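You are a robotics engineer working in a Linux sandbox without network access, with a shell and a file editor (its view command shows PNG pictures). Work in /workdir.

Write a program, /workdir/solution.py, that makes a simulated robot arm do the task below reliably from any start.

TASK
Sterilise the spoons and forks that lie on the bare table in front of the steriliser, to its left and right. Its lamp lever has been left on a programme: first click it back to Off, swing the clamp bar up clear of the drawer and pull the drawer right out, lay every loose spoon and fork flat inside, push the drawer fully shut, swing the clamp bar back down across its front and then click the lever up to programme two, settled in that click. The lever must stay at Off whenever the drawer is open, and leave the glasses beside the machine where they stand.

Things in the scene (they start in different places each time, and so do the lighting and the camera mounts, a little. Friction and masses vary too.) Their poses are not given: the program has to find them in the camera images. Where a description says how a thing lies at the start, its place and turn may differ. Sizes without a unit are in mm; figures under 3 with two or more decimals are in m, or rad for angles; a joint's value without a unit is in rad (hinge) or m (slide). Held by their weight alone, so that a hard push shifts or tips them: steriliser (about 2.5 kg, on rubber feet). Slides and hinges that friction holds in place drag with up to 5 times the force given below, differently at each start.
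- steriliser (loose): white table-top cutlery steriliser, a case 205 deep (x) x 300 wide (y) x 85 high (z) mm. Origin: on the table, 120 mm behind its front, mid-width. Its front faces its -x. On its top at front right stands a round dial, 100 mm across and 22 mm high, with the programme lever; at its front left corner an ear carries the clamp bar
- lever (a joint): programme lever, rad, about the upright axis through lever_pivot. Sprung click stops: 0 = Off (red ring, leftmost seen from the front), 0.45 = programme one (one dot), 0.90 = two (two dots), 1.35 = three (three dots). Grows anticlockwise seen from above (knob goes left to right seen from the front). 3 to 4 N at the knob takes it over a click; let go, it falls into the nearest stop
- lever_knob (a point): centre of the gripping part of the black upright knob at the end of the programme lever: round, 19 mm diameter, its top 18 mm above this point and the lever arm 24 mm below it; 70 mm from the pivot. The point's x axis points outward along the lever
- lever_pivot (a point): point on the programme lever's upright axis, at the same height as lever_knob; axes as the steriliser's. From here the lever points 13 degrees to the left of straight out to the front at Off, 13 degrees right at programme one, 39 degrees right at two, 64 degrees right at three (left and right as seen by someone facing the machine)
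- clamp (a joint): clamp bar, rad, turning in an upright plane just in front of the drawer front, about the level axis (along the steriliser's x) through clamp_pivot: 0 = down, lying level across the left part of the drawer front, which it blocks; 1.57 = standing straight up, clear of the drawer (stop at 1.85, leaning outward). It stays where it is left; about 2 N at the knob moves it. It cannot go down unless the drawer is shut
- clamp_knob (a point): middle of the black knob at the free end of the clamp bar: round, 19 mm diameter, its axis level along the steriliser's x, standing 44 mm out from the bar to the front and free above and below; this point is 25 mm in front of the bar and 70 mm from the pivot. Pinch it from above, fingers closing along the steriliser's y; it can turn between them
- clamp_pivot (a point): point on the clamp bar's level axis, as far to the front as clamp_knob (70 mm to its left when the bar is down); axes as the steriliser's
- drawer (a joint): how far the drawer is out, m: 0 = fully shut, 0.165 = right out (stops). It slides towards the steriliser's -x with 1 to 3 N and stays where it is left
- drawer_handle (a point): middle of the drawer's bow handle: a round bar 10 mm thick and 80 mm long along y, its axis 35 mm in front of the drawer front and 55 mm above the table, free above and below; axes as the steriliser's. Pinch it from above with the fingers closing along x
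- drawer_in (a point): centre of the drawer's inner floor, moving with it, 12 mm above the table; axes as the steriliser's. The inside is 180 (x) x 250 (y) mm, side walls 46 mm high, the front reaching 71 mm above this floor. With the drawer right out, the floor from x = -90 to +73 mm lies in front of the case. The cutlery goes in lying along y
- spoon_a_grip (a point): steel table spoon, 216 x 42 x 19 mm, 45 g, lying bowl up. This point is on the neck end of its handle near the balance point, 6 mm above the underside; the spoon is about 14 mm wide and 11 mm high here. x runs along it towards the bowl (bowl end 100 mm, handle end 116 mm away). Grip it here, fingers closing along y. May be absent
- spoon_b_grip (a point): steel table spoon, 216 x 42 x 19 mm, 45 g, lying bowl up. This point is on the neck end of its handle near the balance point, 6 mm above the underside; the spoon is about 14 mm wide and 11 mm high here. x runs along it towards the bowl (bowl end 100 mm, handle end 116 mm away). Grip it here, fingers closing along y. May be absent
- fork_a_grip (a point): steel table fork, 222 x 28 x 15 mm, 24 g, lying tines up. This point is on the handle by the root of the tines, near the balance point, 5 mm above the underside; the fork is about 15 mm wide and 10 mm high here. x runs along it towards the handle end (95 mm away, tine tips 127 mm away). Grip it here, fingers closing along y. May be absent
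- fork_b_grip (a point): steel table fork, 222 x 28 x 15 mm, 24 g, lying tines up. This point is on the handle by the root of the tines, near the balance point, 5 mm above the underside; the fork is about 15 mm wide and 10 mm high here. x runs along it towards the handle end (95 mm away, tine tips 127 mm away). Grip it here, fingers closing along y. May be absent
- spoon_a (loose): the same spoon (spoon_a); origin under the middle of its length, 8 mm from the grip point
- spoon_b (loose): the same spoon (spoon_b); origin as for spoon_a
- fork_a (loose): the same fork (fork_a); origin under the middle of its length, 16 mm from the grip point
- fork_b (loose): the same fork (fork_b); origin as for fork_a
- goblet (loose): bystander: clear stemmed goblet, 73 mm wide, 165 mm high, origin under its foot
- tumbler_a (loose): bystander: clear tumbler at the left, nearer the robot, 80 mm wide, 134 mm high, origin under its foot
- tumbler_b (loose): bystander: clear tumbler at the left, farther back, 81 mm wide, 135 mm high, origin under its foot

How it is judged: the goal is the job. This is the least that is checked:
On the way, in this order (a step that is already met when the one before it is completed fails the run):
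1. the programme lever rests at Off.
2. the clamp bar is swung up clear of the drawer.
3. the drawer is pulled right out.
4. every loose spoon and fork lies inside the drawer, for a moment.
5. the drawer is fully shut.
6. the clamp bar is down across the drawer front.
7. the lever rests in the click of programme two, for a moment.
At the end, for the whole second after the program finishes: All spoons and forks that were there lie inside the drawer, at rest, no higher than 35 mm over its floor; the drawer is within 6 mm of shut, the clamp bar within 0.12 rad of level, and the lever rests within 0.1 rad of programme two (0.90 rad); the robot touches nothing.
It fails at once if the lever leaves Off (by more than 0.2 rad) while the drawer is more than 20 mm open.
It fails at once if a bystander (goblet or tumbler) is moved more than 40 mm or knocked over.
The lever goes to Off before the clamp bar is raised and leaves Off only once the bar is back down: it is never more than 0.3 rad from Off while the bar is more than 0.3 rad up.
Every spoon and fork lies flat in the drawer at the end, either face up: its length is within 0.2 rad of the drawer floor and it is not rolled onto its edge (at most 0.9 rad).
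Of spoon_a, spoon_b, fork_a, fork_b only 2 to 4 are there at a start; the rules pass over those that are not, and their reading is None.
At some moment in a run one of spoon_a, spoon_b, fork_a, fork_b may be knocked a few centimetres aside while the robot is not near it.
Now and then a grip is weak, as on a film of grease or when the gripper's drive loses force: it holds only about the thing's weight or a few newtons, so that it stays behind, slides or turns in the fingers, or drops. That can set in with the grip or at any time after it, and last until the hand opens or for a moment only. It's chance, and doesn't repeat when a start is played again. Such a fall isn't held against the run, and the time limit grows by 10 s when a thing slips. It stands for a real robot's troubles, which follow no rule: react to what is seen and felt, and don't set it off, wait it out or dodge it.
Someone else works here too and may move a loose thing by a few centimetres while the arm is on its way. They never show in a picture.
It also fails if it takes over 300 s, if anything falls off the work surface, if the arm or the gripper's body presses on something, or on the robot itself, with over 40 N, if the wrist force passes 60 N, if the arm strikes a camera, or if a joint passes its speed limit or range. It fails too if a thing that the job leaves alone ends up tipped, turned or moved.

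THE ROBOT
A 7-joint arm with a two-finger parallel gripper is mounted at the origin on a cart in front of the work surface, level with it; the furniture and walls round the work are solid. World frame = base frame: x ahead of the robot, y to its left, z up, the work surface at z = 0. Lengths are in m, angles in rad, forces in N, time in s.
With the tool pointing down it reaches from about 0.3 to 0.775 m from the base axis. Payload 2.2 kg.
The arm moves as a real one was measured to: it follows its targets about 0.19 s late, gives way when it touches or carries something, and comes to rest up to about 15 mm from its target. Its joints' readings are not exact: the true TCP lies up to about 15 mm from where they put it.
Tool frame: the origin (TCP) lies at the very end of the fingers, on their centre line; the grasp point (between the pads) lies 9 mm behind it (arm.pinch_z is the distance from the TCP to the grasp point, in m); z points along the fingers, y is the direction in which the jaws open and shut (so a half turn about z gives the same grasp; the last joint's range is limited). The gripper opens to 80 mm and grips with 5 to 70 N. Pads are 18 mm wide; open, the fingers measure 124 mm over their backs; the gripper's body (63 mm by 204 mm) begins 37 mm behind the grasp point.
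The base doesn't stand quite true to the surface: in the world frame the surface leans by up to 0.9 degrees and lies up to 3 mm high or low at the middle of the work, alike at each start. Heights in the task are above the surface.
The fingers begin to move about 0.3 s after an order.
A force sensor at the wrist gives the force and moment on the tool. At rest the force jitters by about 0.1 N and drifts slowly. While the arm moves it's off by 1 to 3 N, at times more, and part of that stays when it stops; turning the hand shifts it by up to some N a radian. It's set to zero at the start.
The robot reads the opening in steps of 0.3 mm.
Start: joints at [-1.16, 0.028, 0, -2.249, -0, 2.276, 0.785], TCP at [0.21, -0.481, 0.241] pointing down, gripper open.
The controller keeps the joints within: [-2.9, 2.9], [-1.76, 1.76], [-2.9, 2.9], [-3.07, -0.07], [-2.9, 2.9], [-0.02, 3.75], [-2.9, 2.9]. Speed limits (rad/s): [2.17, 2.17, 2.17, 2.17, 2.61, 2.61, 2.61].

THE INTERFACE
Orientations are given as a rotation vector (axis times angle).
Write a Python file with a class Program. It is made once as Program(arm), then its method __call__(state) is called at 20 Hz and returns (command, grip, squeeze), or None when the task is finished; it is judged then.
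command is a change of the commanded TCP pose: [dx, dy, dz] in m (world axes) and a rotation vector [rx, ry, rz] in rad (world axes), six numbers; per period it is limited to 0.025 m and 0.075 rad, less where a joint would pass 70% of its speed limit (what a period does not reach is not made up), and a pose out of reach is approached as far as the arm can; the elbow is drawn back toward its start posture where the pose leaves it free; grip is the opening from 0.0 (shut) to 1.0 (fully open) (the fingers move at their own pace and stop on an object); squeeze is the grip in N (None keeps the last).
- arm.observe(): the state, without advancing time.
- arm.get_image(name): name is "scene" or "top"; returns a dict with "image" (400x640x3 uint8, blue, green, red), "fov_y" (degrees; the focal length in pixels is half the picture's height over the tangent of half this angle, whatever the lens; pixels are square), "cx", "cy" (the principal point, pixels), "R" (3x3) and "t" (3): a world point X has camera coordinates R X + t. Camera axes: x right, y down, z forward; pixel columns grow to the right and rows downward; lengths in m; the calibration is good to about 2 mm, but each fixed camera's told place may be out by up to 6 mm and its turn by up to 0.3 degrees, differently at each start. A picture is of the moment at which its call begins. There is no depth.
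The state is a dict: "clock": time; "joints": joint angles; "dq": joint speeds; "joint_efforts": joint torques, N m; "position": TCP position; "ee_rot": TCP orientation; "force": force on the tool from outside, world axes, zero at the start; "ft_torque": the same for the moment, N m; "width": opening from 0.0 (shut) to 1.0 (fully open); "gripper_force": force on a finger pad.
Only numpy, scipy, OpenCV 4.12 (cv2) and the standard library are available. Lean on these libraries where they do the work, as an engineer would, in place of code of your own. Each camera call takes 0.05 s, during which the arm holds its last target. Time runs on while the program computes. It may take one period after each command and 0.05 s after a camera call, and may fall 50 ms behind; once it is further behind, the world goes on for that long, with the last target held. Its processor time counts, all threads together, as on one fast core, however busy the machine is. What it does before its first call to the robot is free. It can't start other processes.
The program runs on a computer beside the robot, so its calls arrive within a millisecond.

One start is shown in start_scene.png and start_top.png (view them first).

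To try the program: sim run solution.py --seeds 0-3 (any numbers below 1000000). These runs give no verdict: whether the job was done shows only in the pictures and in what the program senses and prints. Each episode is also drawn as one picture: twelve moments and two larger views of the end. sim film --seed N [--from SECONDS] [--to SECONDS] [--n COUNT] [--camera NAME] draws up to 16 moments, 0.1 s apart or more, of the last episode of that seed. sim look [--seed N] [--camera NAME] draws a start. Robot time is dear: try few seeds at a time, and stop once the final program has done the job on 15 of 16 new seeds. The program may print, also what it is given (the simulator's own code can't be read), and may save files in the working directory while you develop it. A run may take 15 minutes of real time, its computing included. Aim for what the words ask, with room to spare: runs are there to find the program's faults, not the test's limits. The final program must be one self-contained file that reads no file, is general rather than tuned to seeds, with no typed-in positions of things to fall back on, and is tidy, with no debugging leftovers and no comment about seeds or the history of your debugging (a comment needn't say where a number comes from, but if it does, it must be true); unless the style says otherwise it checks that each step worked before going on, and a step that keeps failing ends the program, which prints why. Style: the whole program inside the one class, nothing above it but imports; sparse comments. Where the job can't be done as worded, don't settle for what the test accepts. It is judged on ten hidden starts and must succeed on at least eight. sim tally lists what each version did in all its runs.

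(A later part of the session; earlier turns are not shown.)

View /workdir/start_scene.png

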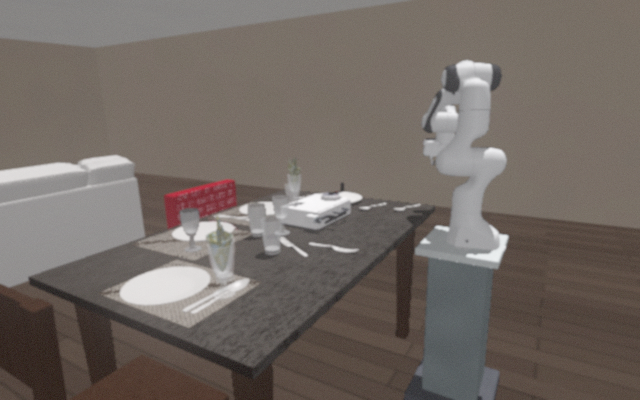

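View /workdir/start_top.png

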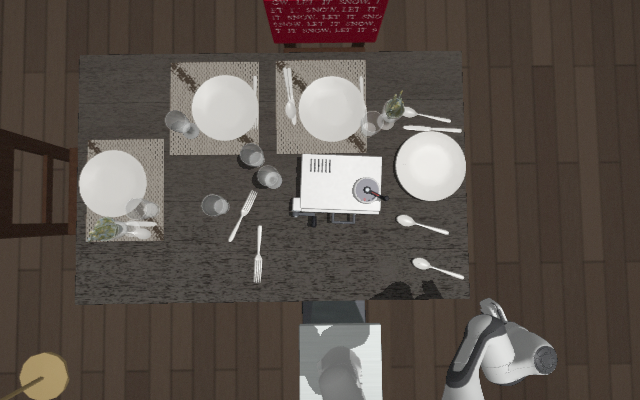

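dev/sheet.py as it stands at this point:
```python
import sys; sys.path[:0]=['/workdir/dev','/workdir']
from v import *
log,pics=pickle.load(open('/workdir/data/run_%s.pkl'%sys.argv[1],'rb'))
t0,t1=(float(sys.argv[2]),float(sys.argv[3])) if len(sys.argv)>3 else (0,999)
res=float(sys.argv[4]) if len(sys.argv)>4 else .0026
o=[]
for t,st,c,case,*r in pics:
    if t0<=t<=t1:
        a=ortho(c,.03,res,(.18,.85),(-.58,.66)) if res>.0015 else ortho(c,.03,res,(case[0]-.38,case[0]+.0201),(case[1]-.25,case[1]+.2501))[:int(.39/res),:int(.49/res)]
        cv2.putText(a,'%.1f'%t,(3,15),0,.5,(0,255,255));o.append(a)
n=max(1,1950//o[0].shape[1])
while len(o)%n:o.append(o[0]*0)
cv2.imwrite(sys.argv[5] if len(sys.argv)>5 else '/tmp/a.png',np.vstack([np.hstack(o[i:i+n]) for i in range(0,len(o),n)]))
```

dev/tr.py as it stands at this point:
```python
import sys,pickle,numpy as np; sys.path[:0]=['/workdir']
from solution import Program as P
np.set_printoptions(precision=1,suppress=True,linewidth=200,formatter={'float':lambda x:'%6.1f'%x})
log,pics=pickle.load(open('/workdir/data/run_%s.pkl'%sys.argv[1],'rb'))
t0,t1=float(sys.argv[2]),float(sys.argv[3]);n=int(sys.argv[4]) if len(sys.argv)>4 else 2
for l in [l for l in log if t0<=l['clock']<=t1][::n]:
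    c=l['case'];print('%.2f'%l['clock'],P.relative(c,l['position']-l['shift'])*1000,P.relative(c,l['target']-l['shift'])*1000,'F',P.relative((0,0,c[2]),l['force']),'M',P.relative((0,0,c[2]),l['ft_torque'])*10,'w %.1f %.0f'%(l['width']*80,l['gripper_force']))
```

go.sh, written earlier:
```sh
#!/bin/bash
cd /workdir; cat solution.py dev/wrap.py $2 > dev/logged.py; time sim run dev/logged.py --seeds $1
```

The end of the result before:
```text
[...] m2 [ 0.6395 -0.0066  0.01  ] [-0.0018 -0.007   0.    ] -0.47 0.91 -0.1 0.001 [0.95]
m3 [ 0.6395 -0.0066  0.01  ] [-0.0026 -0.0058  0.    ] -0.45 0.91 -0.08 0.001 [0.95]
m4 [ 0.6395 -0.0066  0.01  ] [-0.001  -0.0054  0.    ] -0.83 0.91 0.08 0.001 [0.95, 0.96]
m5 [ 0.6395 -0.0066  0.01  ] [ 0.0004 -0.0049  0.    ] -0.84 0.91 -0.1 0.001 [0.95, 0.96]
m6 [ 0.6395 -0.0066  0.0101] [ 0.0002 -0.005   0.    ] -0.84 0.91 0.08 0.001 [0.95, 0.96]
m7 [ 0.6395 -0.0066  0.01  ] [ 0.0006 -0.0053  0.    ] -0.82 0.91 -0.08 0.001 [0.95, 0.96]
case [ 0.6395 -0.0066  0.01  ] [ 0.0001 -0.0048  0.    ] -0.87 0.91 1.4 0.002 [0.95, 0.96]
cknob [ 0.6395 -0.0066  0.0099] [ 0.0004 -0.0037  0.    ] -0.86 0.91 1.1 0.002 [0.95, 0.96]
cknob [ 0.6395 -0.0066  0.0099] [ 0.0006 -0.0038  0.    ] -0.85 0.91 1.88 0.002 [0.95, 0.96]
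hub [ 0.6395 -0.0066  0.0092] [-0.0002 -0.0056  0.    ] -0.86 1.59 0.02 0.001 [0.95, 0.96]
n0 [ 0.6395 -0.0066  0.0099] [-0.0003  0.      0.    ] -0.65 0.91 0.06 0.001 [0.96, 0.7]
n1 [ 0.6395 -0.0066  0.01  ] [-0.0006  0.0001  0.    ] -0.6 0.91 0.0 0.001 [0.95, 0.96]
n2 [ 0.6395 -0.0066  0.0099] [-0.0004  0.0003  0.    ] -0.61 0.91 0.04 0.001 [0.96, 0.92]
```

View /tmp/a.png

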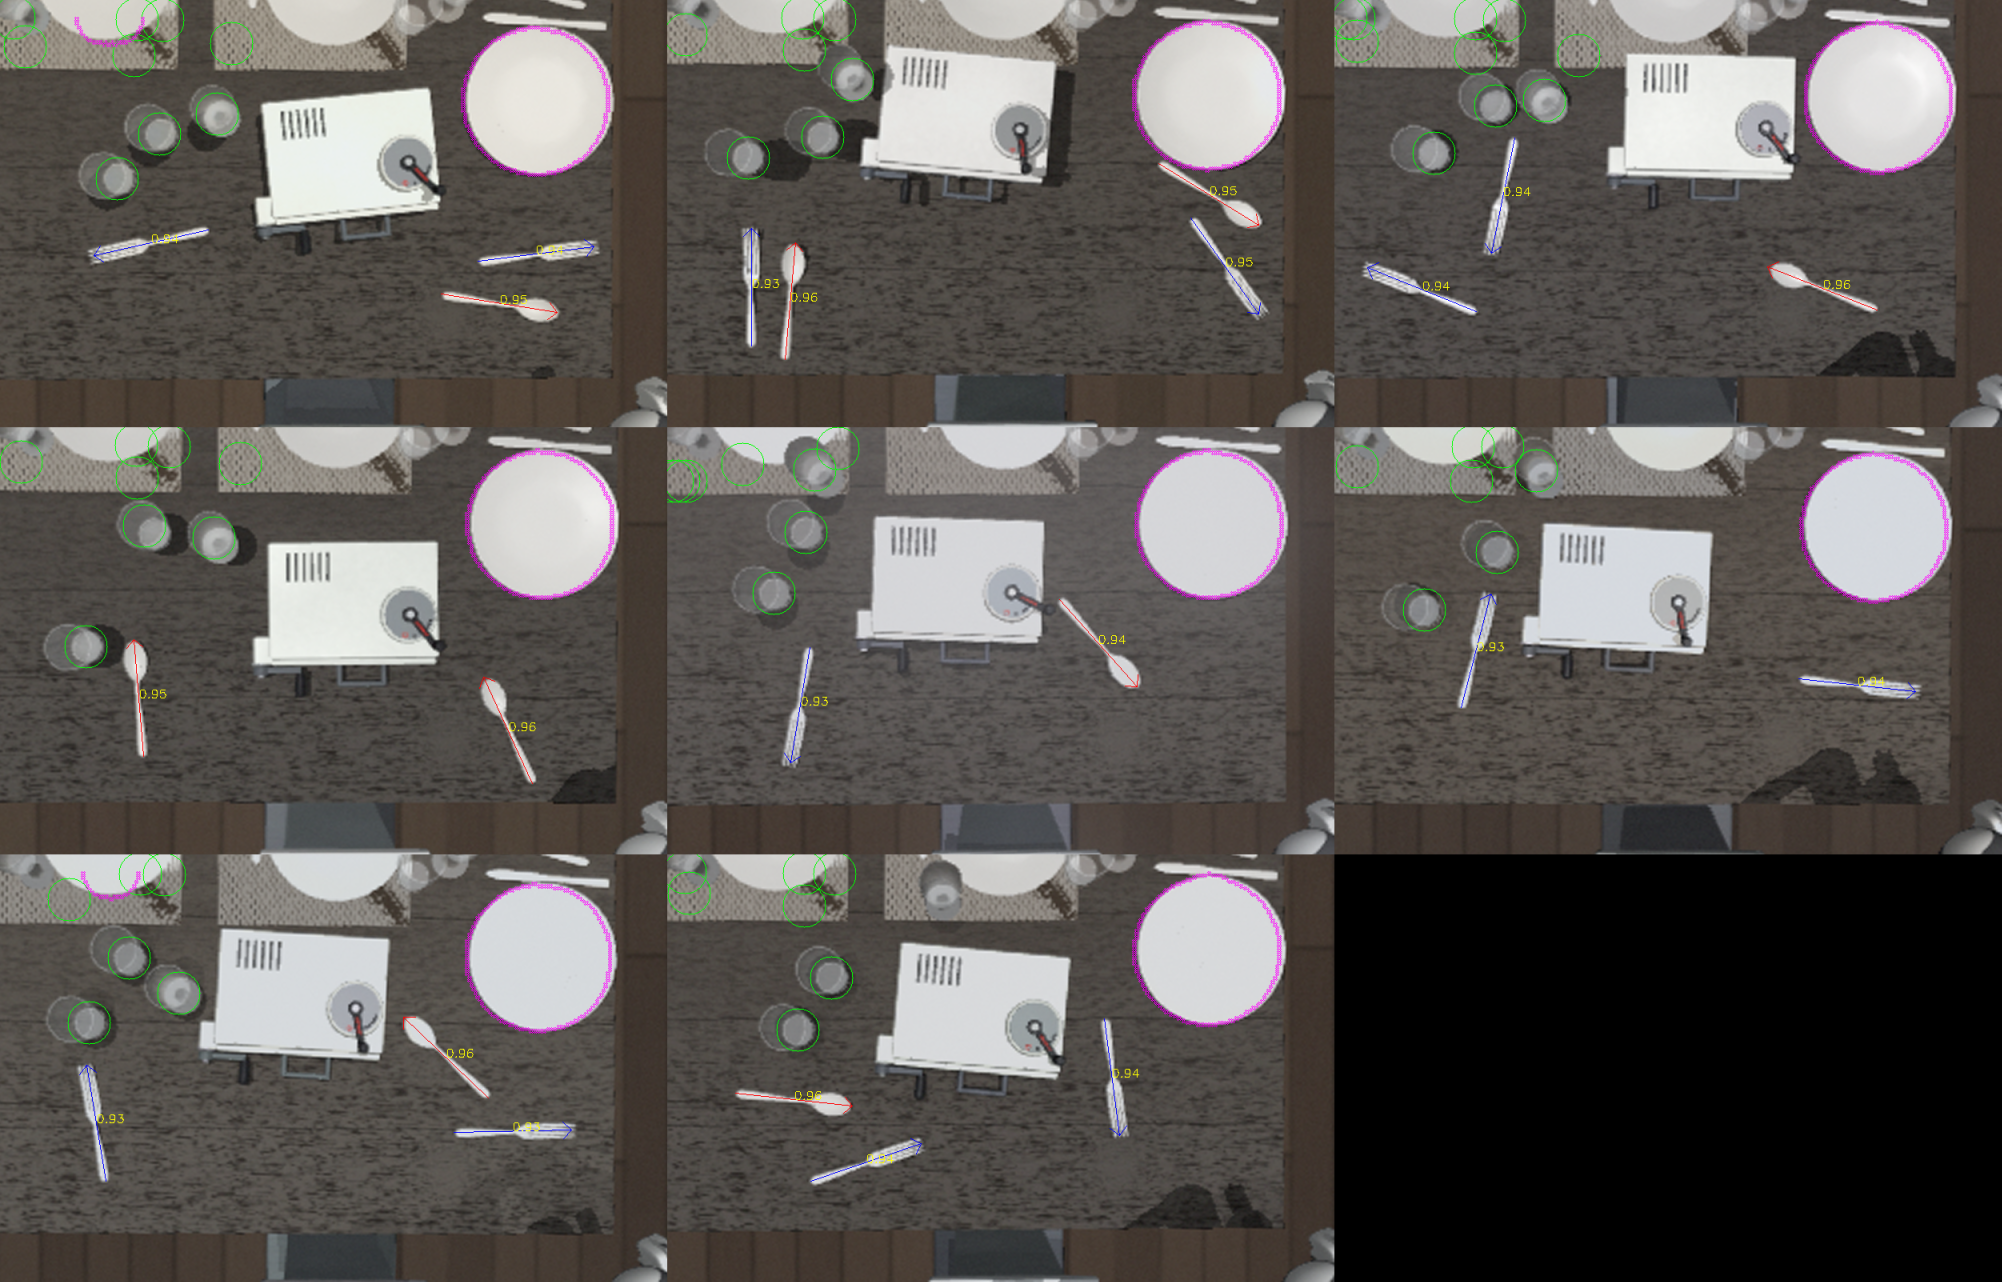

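```bash
cd /workdir; rm data/run_*; dev/go.sh 1-4
```

```text
seed 1: ran (41.36 s, 0.66 s of it while the program computed)
  peaks (forces smoothed over 0.04 s; joint_speed as a share of its limit): {'wrist_N': 11.05, 'joint_speed': 0.56}
  printed:
    [  0.0 s] steriliser at [ 0.674 -0.002  0.095], lever at 0.89, clamp 0.12, drawer 0.000, 3 pieces
    [  9.1 s] pinch gap 0.0184 off [ 0.0025 -0.0032  0.0021] f [ 0.5 -1.4  0.4] shift [ 0.0053 -0.0121  0.0012]
    [ 10.9 s] follow left 0.0008 drag [2.6 3.8 5.1] 2.3 gap 0.0184
    [ 13.8 s] lever at -0.01
    [ 16.6 s] pinch gap 0.0186 off [ 0.0013 -0.0018  0.0002] f [-2.  -1.3  1.6] shift [ 0.0072 -0.0089  0.0012]
    [ 20.3 s] follow left 0.0009 drag [5.7 6.2 8. ] 9.8 gap 0.0194
    [ 25.1 s] clamp bar at 1.12
    [ 29.3 s] pinch gap 0.0184 off [ 0.0024 -0.004   0.0013] f [-3.7 -3.1  3.1] shift [ 0.0074 -0.0077  0.0012]
    [ 31.1 s] follow left 0.0004 drag [6.6 6.7 6.9] 8.1 gap 0.0186
    [ 34.7 s] clamp bar at 1.50
    [ 38.2 s] pinch blocked
    [ 40.0 s] drawer 2 mm out, case [ 0.6706  0.0222 -0.0256]
    [ 40.0 s] giving up: drawer
    log 674_-1 wall 211 looks 9 23
seed 2: ran (30.99 s, 0.74 s of it while the program computed)
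  peaks (forces smoothed over 0.04 s; joint_speed as a share of its limit): {'wrist_N': 11.31, 'joint_speed': 0.56}
  printed:
    [  0.0 s] steriliser at [ 0.747  0.086 -0.101], lever at 0.51, clamp 0.08, drawer 0.001, 4 pieces
    [  9.8 s] pinch gap 0.0184 off [ 0.0005 -0.0015  0.0001] f [-0.6 -0.6  1.1] shift [-0.0005 -0.0055  0.0034]
    [ 11.2 s] follow left 0.0005 drag [1.6 4.  4.5] 1.8 gap 0.0184
    [ 14.2 s] lever at 0.05
    [ 17.0 s] pinch gap 0.0186 off [ 0.0015 -0.0018 -0.0002] f [-3.9 -2.4  3.4] shift [ 0.0007 -0.004   0.0034]
    [ 20.4 s] follow left 0.0000 drag [4.2 4.7 6. ] 4.5 gap 0.0186
    [ 23.9 s] clamp bar at 1.56
    [ 27.8 s] pinch blocked
    [ 29.6 s] drawer 2 mm out, case [ 0.7485  0.0897 -0.1245]
    [ 29.6 s] giving up: drawer
    log 747_86 wall 158 looks 6 20
seed 3: ran (41.78 s, 0.72 s of it while the program computed)
  peaks (forces smoothed over 0.04 s; joint_speed as a share of its limit): {'wrist_N': 14.54, 'joint_speed': 0.56}; upsets: ['spoon_a was moved 25 mm at 1.4 s', 'fork_b knocked at 36.8 s']
  printed:
    [  0.0 s] steriliser at [ 0.745 -0.047 -0.022], lever at 0.88, clamp -0.10, drawer 0.001, 3 pieces
    [  9.4 s] pinch gap 0.0184 off [ 0.0005 -0.0031  0.001 ] f [ 1.2 -1.4 -0. ] shift [ 0.0007 -0.0005  0.0015]
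    [ 11.2 s] follow left -0.0000 drag [2.7 3.8 4.6] 2.2 gap 0.0184
    [ 14.2 s] lever at -0.02
    [ 17.0 s] pinch gap 0.0186 off [0.0011 0.0006 0.0001] f [-1.2  0.5  1.7] shift [0.0036 0.0002 0.0015]
    [ 20.8 s] follow left 0.0007 drag [7.  7.4 9.2] 11.3 gap 0.0189
    [ 25.3 s] clamp bar at 1.30
    [ 29.6 s] pinch gap 0.0184 off [ 0.0014 -0.0003  0.0012] f [-4.5 -1.8  4.4] shift [0.0042 0.0007 0.0015]
    [ 31.4 s] follow left 0.0003 drag [7.9 7.9 7.9] 8.1 gap 0.0186
    [ 35.0 s] clamp bar at 1.62
    [ 38.6 s] pinch blocked
    [ 40.4 s] drawer 1 mm out, case [ 0.7449 -0.0338 -0.0913]
    [ 40.4 s] giving up: drawer
    log 745_-47 wall 212 looks 9 23
seed 4: ran (108.52 s, 1.37 s of it while the program computed)
  peaks (forces smoothed over 0.04 s; joint_speed as a share of its limit): {'wrist_N': 16.78, 'joint_speed': 0.56}
  printed:
    [  0.0 s] steriliser at [ 0.703  0.082 -0.06 ], lever at 0.45, clamp -0.10, drawer 0.000, 3 pieces
    [  9.4 s] pinch gap 0.0184 off [ 0.0007 -0.0032  0.0002] f [-3.1 -1.5  2.4] shift [ 0.0087 -0.0069  0.003 ]
    [ 10.7 s] follow left -0.0001 drag [4.4 4.7 5.4] 2.4 gap 0.0184
    [ 13.7 s] lever at -0.01
    [ 16.5 s] pinch gap 0.0186 off [ 0.0014 -0.0008  0.0002] f [-3.3 -1.6  3.1] shift [ 0.0088 -0.0038  0.003 ]
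    [ 19.9 s] follow left 0.0008 drag [6.4 7.  8.4] 7.3 gap 0.0179
    [ 23.4 s] clamp bar at 1.56
    [ 27.4 s] pinch gap 0.0091 off [ 0.0031  0.0002 -0.0015] f [-1.7 -0.4  5.5] shift [ 0.0086 -0.0056  0.003 ]
    [ 30.2 s] follow left 0.0028 drag [4.7 5.  5.3] 7.7 gap 0.0091
    [ 32.2 s] drawer 163 mm out, case [ 0.7035  0.0862 -0.0857]
    [ 32.2 s] {'spot': array([ 0.57470375, -0.18037925]), 'opening': 0.065, 'along': 0.008, 'room': np.float64(0.018), 'piece': {'kind': 'spoon', 'centre': array([ 0.56922106, -0.18620507]), 'angle': np.float64(0.8157318912260632), 'match': np.float64(0.9619520349179425)}, 'lane': (0, np.float64(-0.246)), 'yaw': np.float64(0.8157318912260632), 'drop_yaw': np.float64(1.4851137460130848), 'head': 1}
    [ 34.7 s] still 0.98 0.45
    [ 37.4 s] touch [ 0.5745 -0.1803 -0.0023] shift [ 0.0076 -0.0091  0.003 ]
    [ 38.5 s] gap 0.0063
    [ 38.5 s] carry [(0.014, 0)]
    [ 43.4 s] place True [-0.2458  0.0081  0.0437] gap 0.0063
    [ 45.1 s] {'spot': array([0.43028367, 0.46720182]), 'opening': 0.065, 'along': -0.016, 'room': np.float64(0.07979965868232586), 'piece': {'kind': 'fork', 'centre': array([0.44606748, 0.46982312]), 'angle': np.float64(0.1645733388751367), 'match': np.float64(0.9305157363686991)}, 'lane': (2, np.float64(-0.161)), 'yaw': np.float64(0.1645733388751367), 'drop_yaw': np.float64(1.4849905715083969), 'head': 1}
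    [ 48.7 s] still 0.94 0.48
    [ 51.0 s] touch [0.4299 0.4665 0.006 ] shift [0.0072 0.0002 0.003 ]
    [ 52.2 s] gap 0.0068
    [ 52.2 s] carry [(np.float64(-0.0009945145361233282), 0), (np.float64(-0.000994514536123245), -1), (np.float64(-0.0008087266296494464), -2)]
    [ 58.9 s] place True [-0.1601 -0.0156  0.0436] gap 0.0068
    [ 60.7 s] {'spot': array([ 0.43060954, -0.29544274]), 'opening': 0.065, 'along': -0.016, 'room': np.float64(0.09082027524709702), 'piece': {'kind': 'fork', 'centre': array([ 0.43103176, -0.31143717]), 'angle': np.float64(-1.5444045362080274), 'match': np.float64(0.933286260587069)}, 'lane': (1, np.float64(-0.20350000000000001)), 'yaw': np.float64(1.5971881173817657), 'drop_yaw': np.float64(1.4849638673787562), 'head': -1}
    [ 66.3 s] touch [ 0.4309 -0.2954 -0.0053] shift [ 0.0071 -0.0106  0.003 ]
    [ 67.4 s] gap 0.0070
    [ 67.4 s] carry [(np.float64(0.006153003215635194), 0), (np.float64(0.004089094955956996), -1), (0.014, -2)]
    [ 73.2 s] place True [-0.2024  0.0158  0.0438] gap 0.0070
    [ 81.3 s] pinch gap 0.0091 off [0.0023 0.0005 0.0014] f [-1.4 -0.5  4.1] shift [ 0.0077 -0.0049  0.003 ]
    [ 84.0 s] follow left 0.0005 drag [4.6 5.  5.4] 4.8 gap 0.0091
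    [ 86.0 s] drawer -1 mm out, case [ 0.7035  0.0862 -0.086 ]
    [ 90.5 s] pinch gap 0.0186 off [ 0.0016 -0.0006  0.0009] f [-4.8 -4.   4. ] shift [ 0.0084 -0.0024  0.003 ]
    [ 93.7 s] follow left 0.0007 drag [6.  6.6 7.1] 5.0 gap 0.0176
    [ 98.0 s] clamp knob 0 mm above level
    [102.4 s] pinch gap 0.0184 off [-0.0012 -0.0014  0.0009] f [-5.1 -1.2  4.2] shift [ 0.0085 -0.0061  0.003 ]
    [104.2 s] follow left 0.0005 drag [1.9 3.5 4.6] -1.0 gap 0.0184
    [107.1 s] lever at 0.90
    [107.1 s] done
    log 702_82 wall 458 looks 21 36
seed 1 drawn, picture: /workdir/pics/film_15_1.png
seed 2 drawn, picture: /workdir/pics/film_15_2.png
seed 3 drawn, picture: /workdir/pics/film_15_3.png
seed 4 drawn, picture: /workdir/pics/film_15_4.png
4 run

real	8m13.838s
user	0m0.046s
sys	0m0.012s
```

```bash
cd /workdir; python3 dev/sheet.py 702_82 23 87 .001 /tmp/a.png; python3 dev/tr.py 745_-47 16.8 21.2 3;echo; python3 dev/tr.py 745_-47 29.5 32 3; echo; python3 dev/tr.py 745_-47 36.5 38.8; echo; python3 dev/tr.py 702_82 16.4 20 3; echo;python3 dev/tr.py 702_82 25.6 31 3
```

View /tmp/a.png

```text
16.82 [-169.8   94.9   43.1] [-166.3   95.7   39.7] F [  -0.4   -0.2   -0.3] M [  -0.0   -0.3   -0.0] w 26.4 0
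16.98 [-169.9   95.6   43.1] [-166.3   95.7   39.7] F [  -1.7   -0.1    1.6] M [  -0.6    2.7    0.5] w 18.6 7
17.12 [-169.9   95.6   43.1] [-169.9   95.9   49.5] F [  -1.7   -0.1    1.7] M [   0.4    2.6    0.3] w 18.6 7
17.27 [-169.8   95.6   43.2] [-169.9   96.7   55.7] F [  -1.7   -0.2   -1.2] M [  -0.3    2.5    0.3] w 18.6 7
17.43 [-169.7   95.7   43.4] [-169.9   97.6   62.3] F [  -2.1   -0.5   -4.2] M [  -1.1    2.7    0.4] w 18.6 7
17.57 [-169.6   95.7   43.7] [-169.9   98.6   69.0] F [  -2.5   -0.8   -6.5] M [  -2.2    3.6    0.4] w 18.6 7
17.73 [-169.5   95.7   45.6] [-169.9  100.1   75.6] F [  -2.1   -1.3   -7.4] M [  -3.7    4.1    0.3] w 18.6 7
17.88 [-169.5   95.8   50.4] [-169.9  102.9   81.9] F [  -3.0   -1.6   -7.6] M [  -4.5    4.8    0.2] w 18.6 7
18.02 [-169.6   96.5   57.4] [-169.9  107.0   87.8] F [  -3.1   -3.1   -6.8] M [  -6.3    5.5    0.4] w 18.6 7
18.18 [-169.6   97.8   64.6] [-169.9  111.7   93.1] F [  -2.6   -4.3   -6.6] M [  -8.6    5.6    0.2] w 18.6 7
18.32 [-169.1  100.5   71.2] [-169.9  116.9   98.1] F [  -2.0   -3.9   -5.9] M [  -9.3    3.8   -0.1] w 18.6 7
18.48 [-168.4  104.1   77.4] [-169.9  122.5  102.4] F [  -1.8   -4.8   -6.0] M [ -10.6    2.7   -0.2] w 18.6 7
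18.62 [-167.9  108.0   83.4] [-169.9  128.5  106.2] F [  -1.1   -5.3   -4.9] M [ -12.1    1.9   -0.2] w 18.6 7
18.77 [-167.5  112.1   89.1] [-169.9  134.8  109.4] F [  -0.6   -6.4   -4.5] M [ -13.5    0.7   -0.4] w 18.6 7
18.93 [-167.1  116.7   94.2] [-169.9  141.3  112.1] F [   0.3   -6.9   -3.5] M [ -15.1   -0.9   -0.3] w 18.6 7
19.07 [-166.6  121.7   98.7] [-169.9  148.1  114.1] F [   0.7   -7.4   -2.9] M [ -16.2   -1.6   -0.4] w 18.6 7
19.23 [-166.0  127.2  102.8] [-169.9  155.0  115.5] F [   0.2   -8.3   -2.1] M [ -17.3   -1.8   -0.6] w 18.6 7
19.38 [-165.2  133.1  106.4] [-169.9  162.0  116.2] F [   0.5   -8.8   -0.8] M [ -18.4   -2.1   -0.6] w 18.9 7
19.52 [-164.4  139.1  109.3] [-169.9  169.1  116.2] F [   1.4   -9.3   -0.1] M [ -19.7   -2.4   -0.8] w 18.9 7
19.68 [-163.5  145.0  111.8] [-169.9  175.1  116.2] F [   1.2   -9.3    1.5] M [ -20.9   -2.7   -0.9] w 18.9 7
19.82 [-162.6  150.8  113.8] [-169.9  179.1  115.8] F [   1.5  -10.2    2.2] M [ -21.7   -3.0   -0.9] w 18.9 7
19.98 [-161.8  155.2  115.5] [-169.9  181.9  114.8] F [   0.7  -10.0    3.8] M [ -22.7   -2.7   -1.0] w 19.1 7
20.12 [-161.5  157.7  116.7] [-169.9  184.7  114.2] F [   0.4  -10.8    4.2] M [ -23.7   -1.7   -0.9] w 19.1 7
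20.27 [-161.3  159.3  117.6] [-169.9  187.4  113.8] F [  -0.2  -11.2    5.5] M [ -24.6   -1.0   -1.0] w 19.1 7
20.43 [-161.2  161.3  118.7] [-169.9  190.1  113.2] F [  -0.5  -11.4    6.3] M [ -25.1   -0.5   -1.0] w 19.1 7
20.57 [-161.0  163.8  120.1] [-169.9  192.8  112.3] F [  -0.3  -11.7    7.3] M [ -25.3   -0.1   -1.1] w 19.1 7
20.73 [-160.9  166.5  121.4] [-169.9  195.5  111.3] F [  -1.1  -11.5    9.0] M [ -25.5    0.5   -1.1] w 19.1 7
20.88 [-160.7  169.7  122.3] [-162.9  175.0  119.5] F [  -0.2  -10.7    9.0] M [ -24.1   -0.1   -1.3] w 18.9 7
21.02 [-160.4  169.9  123.0] [-162.9  175.0  119.5] F [   0.9   -1.3    0.9] M [  -3.9   -2.8   -1.1] w 18.9 7
21.18 [-160.6  169.9  122.9] [-162.9  175.0  119.5] F [  -0.0   -0.4   -0.3] M [  -0.1    0.1   -0.0] w 21.1 0

29.52 [-169.6  146.1  111.7] [-167.3  151.8  110.1] F [  -4.3   -3.0    2.8] M [  -6.4    8.4   -0.5] w 18.4 10
29.68 [-169.6  146.0  111.7] [-169.6  152.3  113.1] F [  -4.4   -1.6    3.1] M [  -3.6    9.2   -0.4] w 18.4 10
29.82 [-169.6  146.1  111.7] [-169.6  156.9  113.9] F [  -4.1   -3.0    2.5] M [  -6.1    7.8   -0.4] w 18.4 10
29.98 [-169.6  146.2  111.7] [-169.6  161.6  114.8] F [  -3.6   -4.7    2.5] M [  -9.8    6.9    0.1] w 18.4 10
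30.12 [-169.7  146.3  111.7] [-169.6  166.1  115.6] F [  -3.1   -6.6    2.2] M [ -13.3    5.9    0.3] w 18.4 10
30.27 [-169.8  146.7  111.7] [-169.6  170.7  116.3] F [  -2.1   -8.0    1.7] M [ -16.3    3.7    0.7] w 18.4 10
30.43 [-169.6  147.6  112.1] [-169.6  175.0  116.9] F [   1.3   -7.7   -2.3] M [ -15.9   -2.9    0.4] w 18.4 10
30.57 [-169.4  150.5  113.0] [-169.6  178.6  116.9] F [  -1.7   -8.9    1.1] M [ -18.4    2.9    0.1] w 18.4 10
30.73 [-169.1  154.5  114.2] [-169.6  181.4  116.1] F [  -1.2   -8.5    1.2] M [ -18.3    2.0    0.3] w 18.4 10
30.88 [-169.1  158.0  115.2] [-169.6  184.2  115.1] F [  -0.8   -8.3    1.4] M [ -18.2    1.7    0.2] w 18.4 10
31.02 [-169.1  160.7  115.8] [-169.6  186.9  114.3] F [   0.3   -7.8    0.2] M [ -17.5   -1.2    0.3] w 18.6 10
31.18 [-169.0  163.2  116.3] [-169.6  189.6  113.5] F [  -0.1   -8.1    1.0] M [ -17.8   -0.2    0.2] w 18.6 10
31.32 [-169.0  166.0  116.7] [-169.6  192.3  112.5] F [  -0.2   -8.4    1.7] M [ -17.8    0.4    0.2] w 18.6 10
31.48 [-168.9  169.0  117.1] [-169.0  169.6  116.7] F [  -0.7   -7.9    2.3] M [ -17.7    0.9    0.1] w 18.6 10
31.62 [-168.8  169.3  117.2] [-169.0  169.6  116.7] F [  -2.1   -0.5    2.3] M [  -2.1    4.3    0.2] w 18.6 10
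31.77 [-168.8  169.2  117.2] [-169.0  169.6  116.7] F [  -0.5   -0.2   -0.4] M [  -0.0    0.2   -0.0] w 20.6 0
31.93 [-168.7  169.0  117.2] [-169.0  169.6  116.7] F [  -0.4   -0.1   -0.6] M [   0.0    0.1    0.1] w 33.4 0

36.52 [-168.2  -15.1   53.6] [-161.0  -16.1   48.0] F [  -0.2   -0.6   -0.5] M [  -0.7   -0.0    0.0] w 25.9 0
36.62 [-167.3  -15.1   50.9] [-160.9  -16.1   47.1] F [  -0.9   -0.3   -0.1] M [  -0.7    0.2   -0.0] w 25.9 0
36.73 [-166.9  -15.2   50.7] [-160.9  -16.0   46.4] F [  -5.3   -0.6    3.8] M [  -0.8    7.6    0.2] w 25.9 3
36.83 [-166.9  -15.2   50.7] [-160.9  -16.0   45.7] F [  -5.2   -0.8    4.0] M [  -0.7    7.7    0.3] w 25.9 3
36.92 [-166.9  -15.2   50.7] [-160.9  -15.9   45.0] F [  -5.3   -0.6    4.1] M [  -0.8    7.7    0.1] w 25.9 3
37.02 [-166.9  -15.2   50.7] [-161.0  -15.9   44.3] F [  -5.1   -0.6    3.3] M [  -0.8    7.3    0.3] w 25.9 3
37.12 [-166.9  -15.2   50.7] [-161.0  -15.8   43.6] F [  -4.8   -0.6    3.5] M [  -0.7    7.3    0.2] w 25.9 3
37.23 [-166.9  -15.3   50.7] [-161.0  -15.8   42.9] F [  -4.9   -0.5    3.4] M [  -0.7    7.2    0.3] w 25.9 3
37.33 [-166.9  -15.3   50.6] [-161.0  -15.7   42.2] F [  -4.9   -0.7    3.8] M [  -0.7    7.3    0.2] w 25.9 3
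37.42 [-166.9  -15.3   50.6] [-161.1  -15.6   41.6] F [  -4.8   -0.8    4.0] M [  -0.7    7.2    0.2] w 25.9 3
37.52 [-166.9  -15.3   50.6] [-161.1  -15.5   40.9] F [  -4.6   -0.5    4.3] M [  -0.8    7.1    0.1] w 25.9 3
37.62 [-166.9  -15.3   50.6] [-161.1  -15.5   40.2] F [  -4.8   -0.7    4.4] M [  -0.8    7.0    0.0] w 25.9 3
37.73 [-167.0  -15.3   50.6] [-161.1  -15.4   39.5] F [  -5.0   -0.7    4.9] M [  -0.8    6.8    0.2] w 25.9 3
37.83 [-167.0  -15.3   50.5] [-161.1  -15.3   38.9] F [  -4.7   -0.5    5.2] M [  -0.9    6.7    0.2] w 25.9 3
37.92 [-167.0  -15.4   50.5] [-161.1  -15.2   38.2] F [  -4.7   -0.7    5.5] M [  -0.9    6.7    0.2] w 25.9 3
38.02 [-167.0  -15.4   50.5] [-161.1  -15.1   37.6] F [  -4.9   -0.8    5.9] M [  -0.9    6.6    0.1] w 25.9 3
38.12 [-167.0  -15.4   50.5] [-161.1  -15.0   36.9] F [  -4.8   -0.7    6.1] M [  -0.9    6.6    0.1] w 25.9 4
38.23 [-167.0  -15.4   50.4] [-161.1  -14.9   36.3] F [  -5.2   -0.9    6.7] M [  -1.0    7.0    0.1] w 25.9 4
38.33 [-167.0  -15.4   50.4] [-161.1  -14.8   35.7] F [  -5.6   -1.0    6.8] M [  -1.1    7.4    0.1] w 25.9 4
38.42 [-167.0  -15.4   50.4] [-161.2  -14.7   35.0] F [  -5.8   -1.1    7.5] M [  -1.1    7.9    0.0] w 25.9 4
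38.52 [-166.9  -15.4   50.4] [-161.2  -14.6   34.4] F [  -5.9   -1.2    7.9] M [  -1.2    8.2    0.1] w 25.9 5
38.62 [-166.9  -15.4   50.4] [-166.9  -15.4   50.4] F [  -6.5   -1.1    8.3] M [  -1.2    8.6    0.0] w 25.9 5
38.73 [-166.9  -15.4   50.7] [-166.9  -15.4   50.4] F [  -4.7   -1.0    2.8] M [  -0.9    7.6    0.0] w 25.9 3

16.44 [-169.5   94.0   43.2] [-166.7   98.0   39.9] F [  -2.1    3.8    2.4] M [  11.1    6.4    0.4] w 18.6 7
16.59 [-169.6   94.2   43.2] [-169.6   94.4   48.2] F [  -2.1   -1.6    3.1] M [  -2.8    5.7    0.7] w 18.6 7
16.74 [-169.5   94.2   43.3] [-169.6   95.0   53.5] F [  -2.2   -0.5    0.2] M [  -1.3    5.9    0.6] w 18.6 7
16.89 [-169.5   94.2   43.5] [-169.6   95.9   60.2] F [  -1.8   -1.0   -2.3] M [  -1.6    4.3    0.6] w 18.6 7
17.04 [-169.4   94.3   43.7] [-169.6   96.8   66.9] F [  -1.4   -0.9   -5.3] M [  -2.1    3.3    0.5] w 18.6 7
17.19 [-169.3   94.3   45.1] [-169.6   98.2   73.5] F [  -1.7   -1.6   -6.3] M [  -3.6    4.2    0.4] w 18.6 7
17.34 [-169.3   94.4   49.5] [-169.6  100.7   79.9] F [  -2.0   -1.8   -6.1] M [  -4.7    4.9    0.3] w 18.6 7
17.49 [-169.3   94.9   56.3] [-169.6  104.5   85.9] F [  -1.8   -2.8   -5.9] M [  -6.2    5.5    0.4] w 18.6 7
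17.64 [-169.4   96.1   63.6] [-169.6  109.1   91.3] F [  -2.2   -4.3   -5.6] M [  -8.3    5.4    0.4] w 18.6 7
17.79 [-169.4   97.8   70.3] [-169.6  114.0   96.4] F [  -1.6   -4.7   -4.7] M [ -10.3    4.7    0.3] w 18.6 7
17.94 [-169.5   99.9   76.4] [-169.6  119.2  101.1] F [  -1.3   -5.6   -4.5] M [ -12.1    3.6    0.4] w 18.6 7
18.09 [-169.6  102.6   82.6] [-169.6  124.9  105.2] F [  -0.2   -6.8   -3.3] M [ -13.7    2.1    0.5] w 18.6 7
18.24 [-169.6  105.7   88.8] [-169.6  131.1  108.8] F [  -0.4   -8.0   -2.5] M [ -16.1    2.6    0.5] w 18.6 7
18.39 [-169.3  110.0   94.4] [-169.6  137.5  111.7] F [  -0.2   -8.2   -2.0] M [ -16.4    1.5    0.4] w 18.6 7
18.54 [-168.4  115.9   99.3] [-169.6  144.3  113.8] F [  -0.1   -8.0   -0.8] M [ -17.4    1.2    0.3] w 18.6 7
18.69 [-167.5  121.7  103.6] [-169.6  151.2  115.4] F [  -0.5   -8.7    0.6] M [ -18.8    1.4    0.0] w 18.6 7
18.84 [-166.8  127.4  107.9] [-169.6  158.2  116.3] F [  -0.4   -9.4    1.9] M [ -20.6    2.1    0.0] w 18.6 7
18.99 [-166.3  133.2  112.2] [-169.6  165.3  116.6] F [  -0.7  -10.6    4.7] M [ -22.5    3.1   -0.1] w 18.6 7
19.14 [-166.0  139.0  116.5] [-169.6  172.0  116.5] F [  -1.2  -11.0    6.3] M [ -24.0    4.5   -0.0] w 18.6 7
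19.29 [-165.8  145.7  120.5] [-169.6  176.8  116.0] F [  -1.1  -10.9    7.8] M [ -23.2    5.0   -0.1] w 18.6 7
19.44 [-165.7  153.0  124.0] [-169.6  179.8  114.7] F [  -1.5   -9.1    7.9] M [ -20.4    3.4   -0.2] w 18.4 7
19.59 [-165.7  159.1  126.3] [-169.6  182.6  113.3] F [   1.2   -7.7    6.6] M [ -17.7   -0.9   -0.2] w 18.4 7
19.74 [-165.6  162.8  127.3] [-169.6  185.2  112.4] F [   0.1   -8.0    8.0] M [ -18.0    0.9   -0.3] w 18.4 8
19.89 [-165.5  166.0  128.0] [-169.6  187.9  111.6] F [  -0.0   -7.4    9.3] M [ -16.6    1.6   -0.4] w 18.1 7

25.64 [-165.8  -14.8   50.1] [-163.0  -13.3   44.3] F [   0.7    0.4    1.0] M [  -0.5    0.3    0.1] w 25.9 1
25.79 [-165.8  -14.9   50.1] [-163.5  -13.4   43.5] F [   0.4    0.3    1.6] M [  -0.6    0.6    0.1] w 25.9 1
25.94 [-165.8  -14.9   50.0] [-164.0  -13.4   42.7] F [   0.2    0.3    2.4] M [  -0.7    1.1    0.1] w 25.9 1
26.09 [-165.7  -14.9   50.0] [-164.5  -13.5   41.9] F [  -0.2    0.2    2.6] M [  -0.8    1.6   -0.0] w 25.9 1
26.24 [-165.7  -14.9   49.9] [-165.0  -13.5   41.1] F [  -0.6    0.2    3.3] M [  -1.0    2.1    0.0] w 25.9 2
26.39 [-165.7  -14.9   49.9] [-165.5  -13.6   40.4] F [  -1.1    0.0    3.6] M [  -1.2    2.7   -0.0] w 25.9 2
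26.54 [-165.7  -14.9   49.9] [-166.0  -13.6   39.6] F [  -1.7   -0.1    4.2] M [  -1.3    3.1   -0.0] w 25.9 2
26.69 [-165.6  -14.9   49.8] [-166.5  -13.6   38.9] F [  -1.4    0.0    4.8] M [  -1.3    3.2   -0.0] w 25.9 2
26.84 [-165.6  -14.9   49.7] [-166.5  -13.6   38.9] F [  -1.8   -0.2    5.5] M [  -1.5    3.1   -0.2] w 25.9 3
26.99 [-165.6  -14.9   49.7] [-166.5  -13.6   38.9] F [  -2.0   -0.1    5.8] M [  -1.4    3.4   -0.1] w 25.9 3
27.14 [-165.8  -14.9   48.4] [-166.5  -13.6   38.9] F [   0.9    1.2    0.4] M [  -0.0   -0.5    0.2] w 19.9 0
27.29 [-163.9  -14.7   46.5] [-166.5  -13.6   38.9] F [  -0.3   -0.5    5.0] M [  -2.7    3.3   -0.2] w 9.1 30
27.44 [-163.9  -14.8   46.5] [-163.9  -14.8   46.5] F [  -0.5   -0.1    5.7] M [  -1.4    3.4   -0.2] w 9.1 30
27.59 [-163.8  -14.8   46.6] [-172.1  -14.8   46.5] F [  -0.3    0.5    3.0] M [  -0.2    3.2   -0.3] w 9.1 30
27.74 [-163.9  -14.8   46.6] [-179.9  -14.8   46.5] F [   2.5    0.6    2.0] M [  -0.4   -3.0   -0.3] w 9.1 30
27.89 [-164.1  -14.7   46.5] [-191.3  -14.8   46.5] F [   6.0    0.7    1.3] M [   0.0  -10.1   -0.3] w 9.1 30
28.04 [-167.6  -14.6   46.4] [-204.8  -14.8   46.5] F [   6.2    0.5    1.8] M [  -0.3  -10.5   -0.7] w 9.1 30
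28.19 [-177.5  -14.4   46.4] [-218.3  -14.8   46.5] F [   6.2    0.9    2.0] M [  -0.3  -10.4   -1.1] w 9.1 30
28.34 [-190.6  -14.1   46.3] [-231.8  -14.8   46.5] F [   6.4    0.0    2.4] M [  -0.3  -10.1   -1.3] w 9.1 30
28.49 [-204.5  -13.9   46.1] [-245.3  -14.8   46.5] F [   6.1    0.6    1.8] M [   0.0  -10.1   -1.4] w 9.1 30
28.64 [-218.2  -13.7   46.0] [-258.8  -14.8   46.5] F [   6.0    0.7    2.7] M [   0.4  -10.0   -1.3] w 9.1 30
28.79 [-231.9  -13.5   45.9] [-272.3  -14.8   46.5] F [   6.5    1.0    1.6] M [   0.7  -10.1   -1.2] w 9.1 30
28.94 [-245.5  -13.2   45.8] [-285.8  -14.8   46.5] F [   6.0    1.2    2.4] M [   1.0  -10.0   -1.3] w 9.1 30
29.09 [-259.1  -13.0   45.7] [-299.3  -14.8   46.5] F [   6.3    1.5    2.0] M [   1.4  -10.0   -1.1] w 9.1 30
29.24 [-272.6  -12.7   45.6] [-312.8  -14.8   46.5] F [   6.3    0.8    1.2] M [   1.7  -10.2   -1.1] w 9.1 30
29.39 [-286.2  -12.5   45.5] [-325.9  -14.8   46.5] F [   6.3    1.7    2.1] M [   2.1  -10.0   -1.1] w 9.1 30
29.54 [-299.8  -12.3   45.4] [-335.4  -14.8   46.5] F [   6.2    1.7    1.7] M [   2.4   -9.8   -1.1] w 9.1 30
29.69 [-312.1  -12.0   45.3] [-340.5  -14.8   46.5] F [   6.4    1.9    1.2] M [   3.1   -9.5   -1.1] w 9.1 30
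29.84 [-321.1  -11.9   45.3] [-343.2  -14.8   46.5] F [   5.8    1.9    0.8] M [   4.0   -9.3   -1.1] w 9.1 30
29.99 [-326.1  -11.8   45.3] [-345.9  -14.8   46.5] F [   5.9    2.2    0.2] M [   4.4   -9.6   -1.1] w 9.1 30
30.14 [-328.9  -11.8   45.3] [-348.6  -14.8   46.5] F [   5.6    2.7    0.2] M [   4.6   -9.5   -1.1] w 9.1 30
30.29 [-329.1  -11.7   45.3] [-329.3  -11.8   45.4] F [   9.0    2.8   -2.6] M [   4.5  -15.7   -1.0] w 9.1 30
30.44 [-328.7  -11.6   45.5] [-329.3  -11.8   45.4] F [   1.2    1.7   -1.1] M [   2.3    1.0   -1.0] w 9.1 30
30.59 [-328.7  -11.7   45.5] [-329.3  -11.8   45.4] F [   1.5    0.9    0.1] M [   0.2   -0.3    0.2] w 11.3 0
30.74 [-328.9  -12.2   45.3] [-329.3  -11.8   45.4] F [  -3.1    0.7    3.2] M [  -0.4    6.9    0.1] w 21.1 2
30.89 [-329.2  -12.1   45.2] [-329.3  -11.8   46.1] F [  -3.1    0.3    4.4] M [  -1.2    6.4   -0.1] w 21.9 2
```

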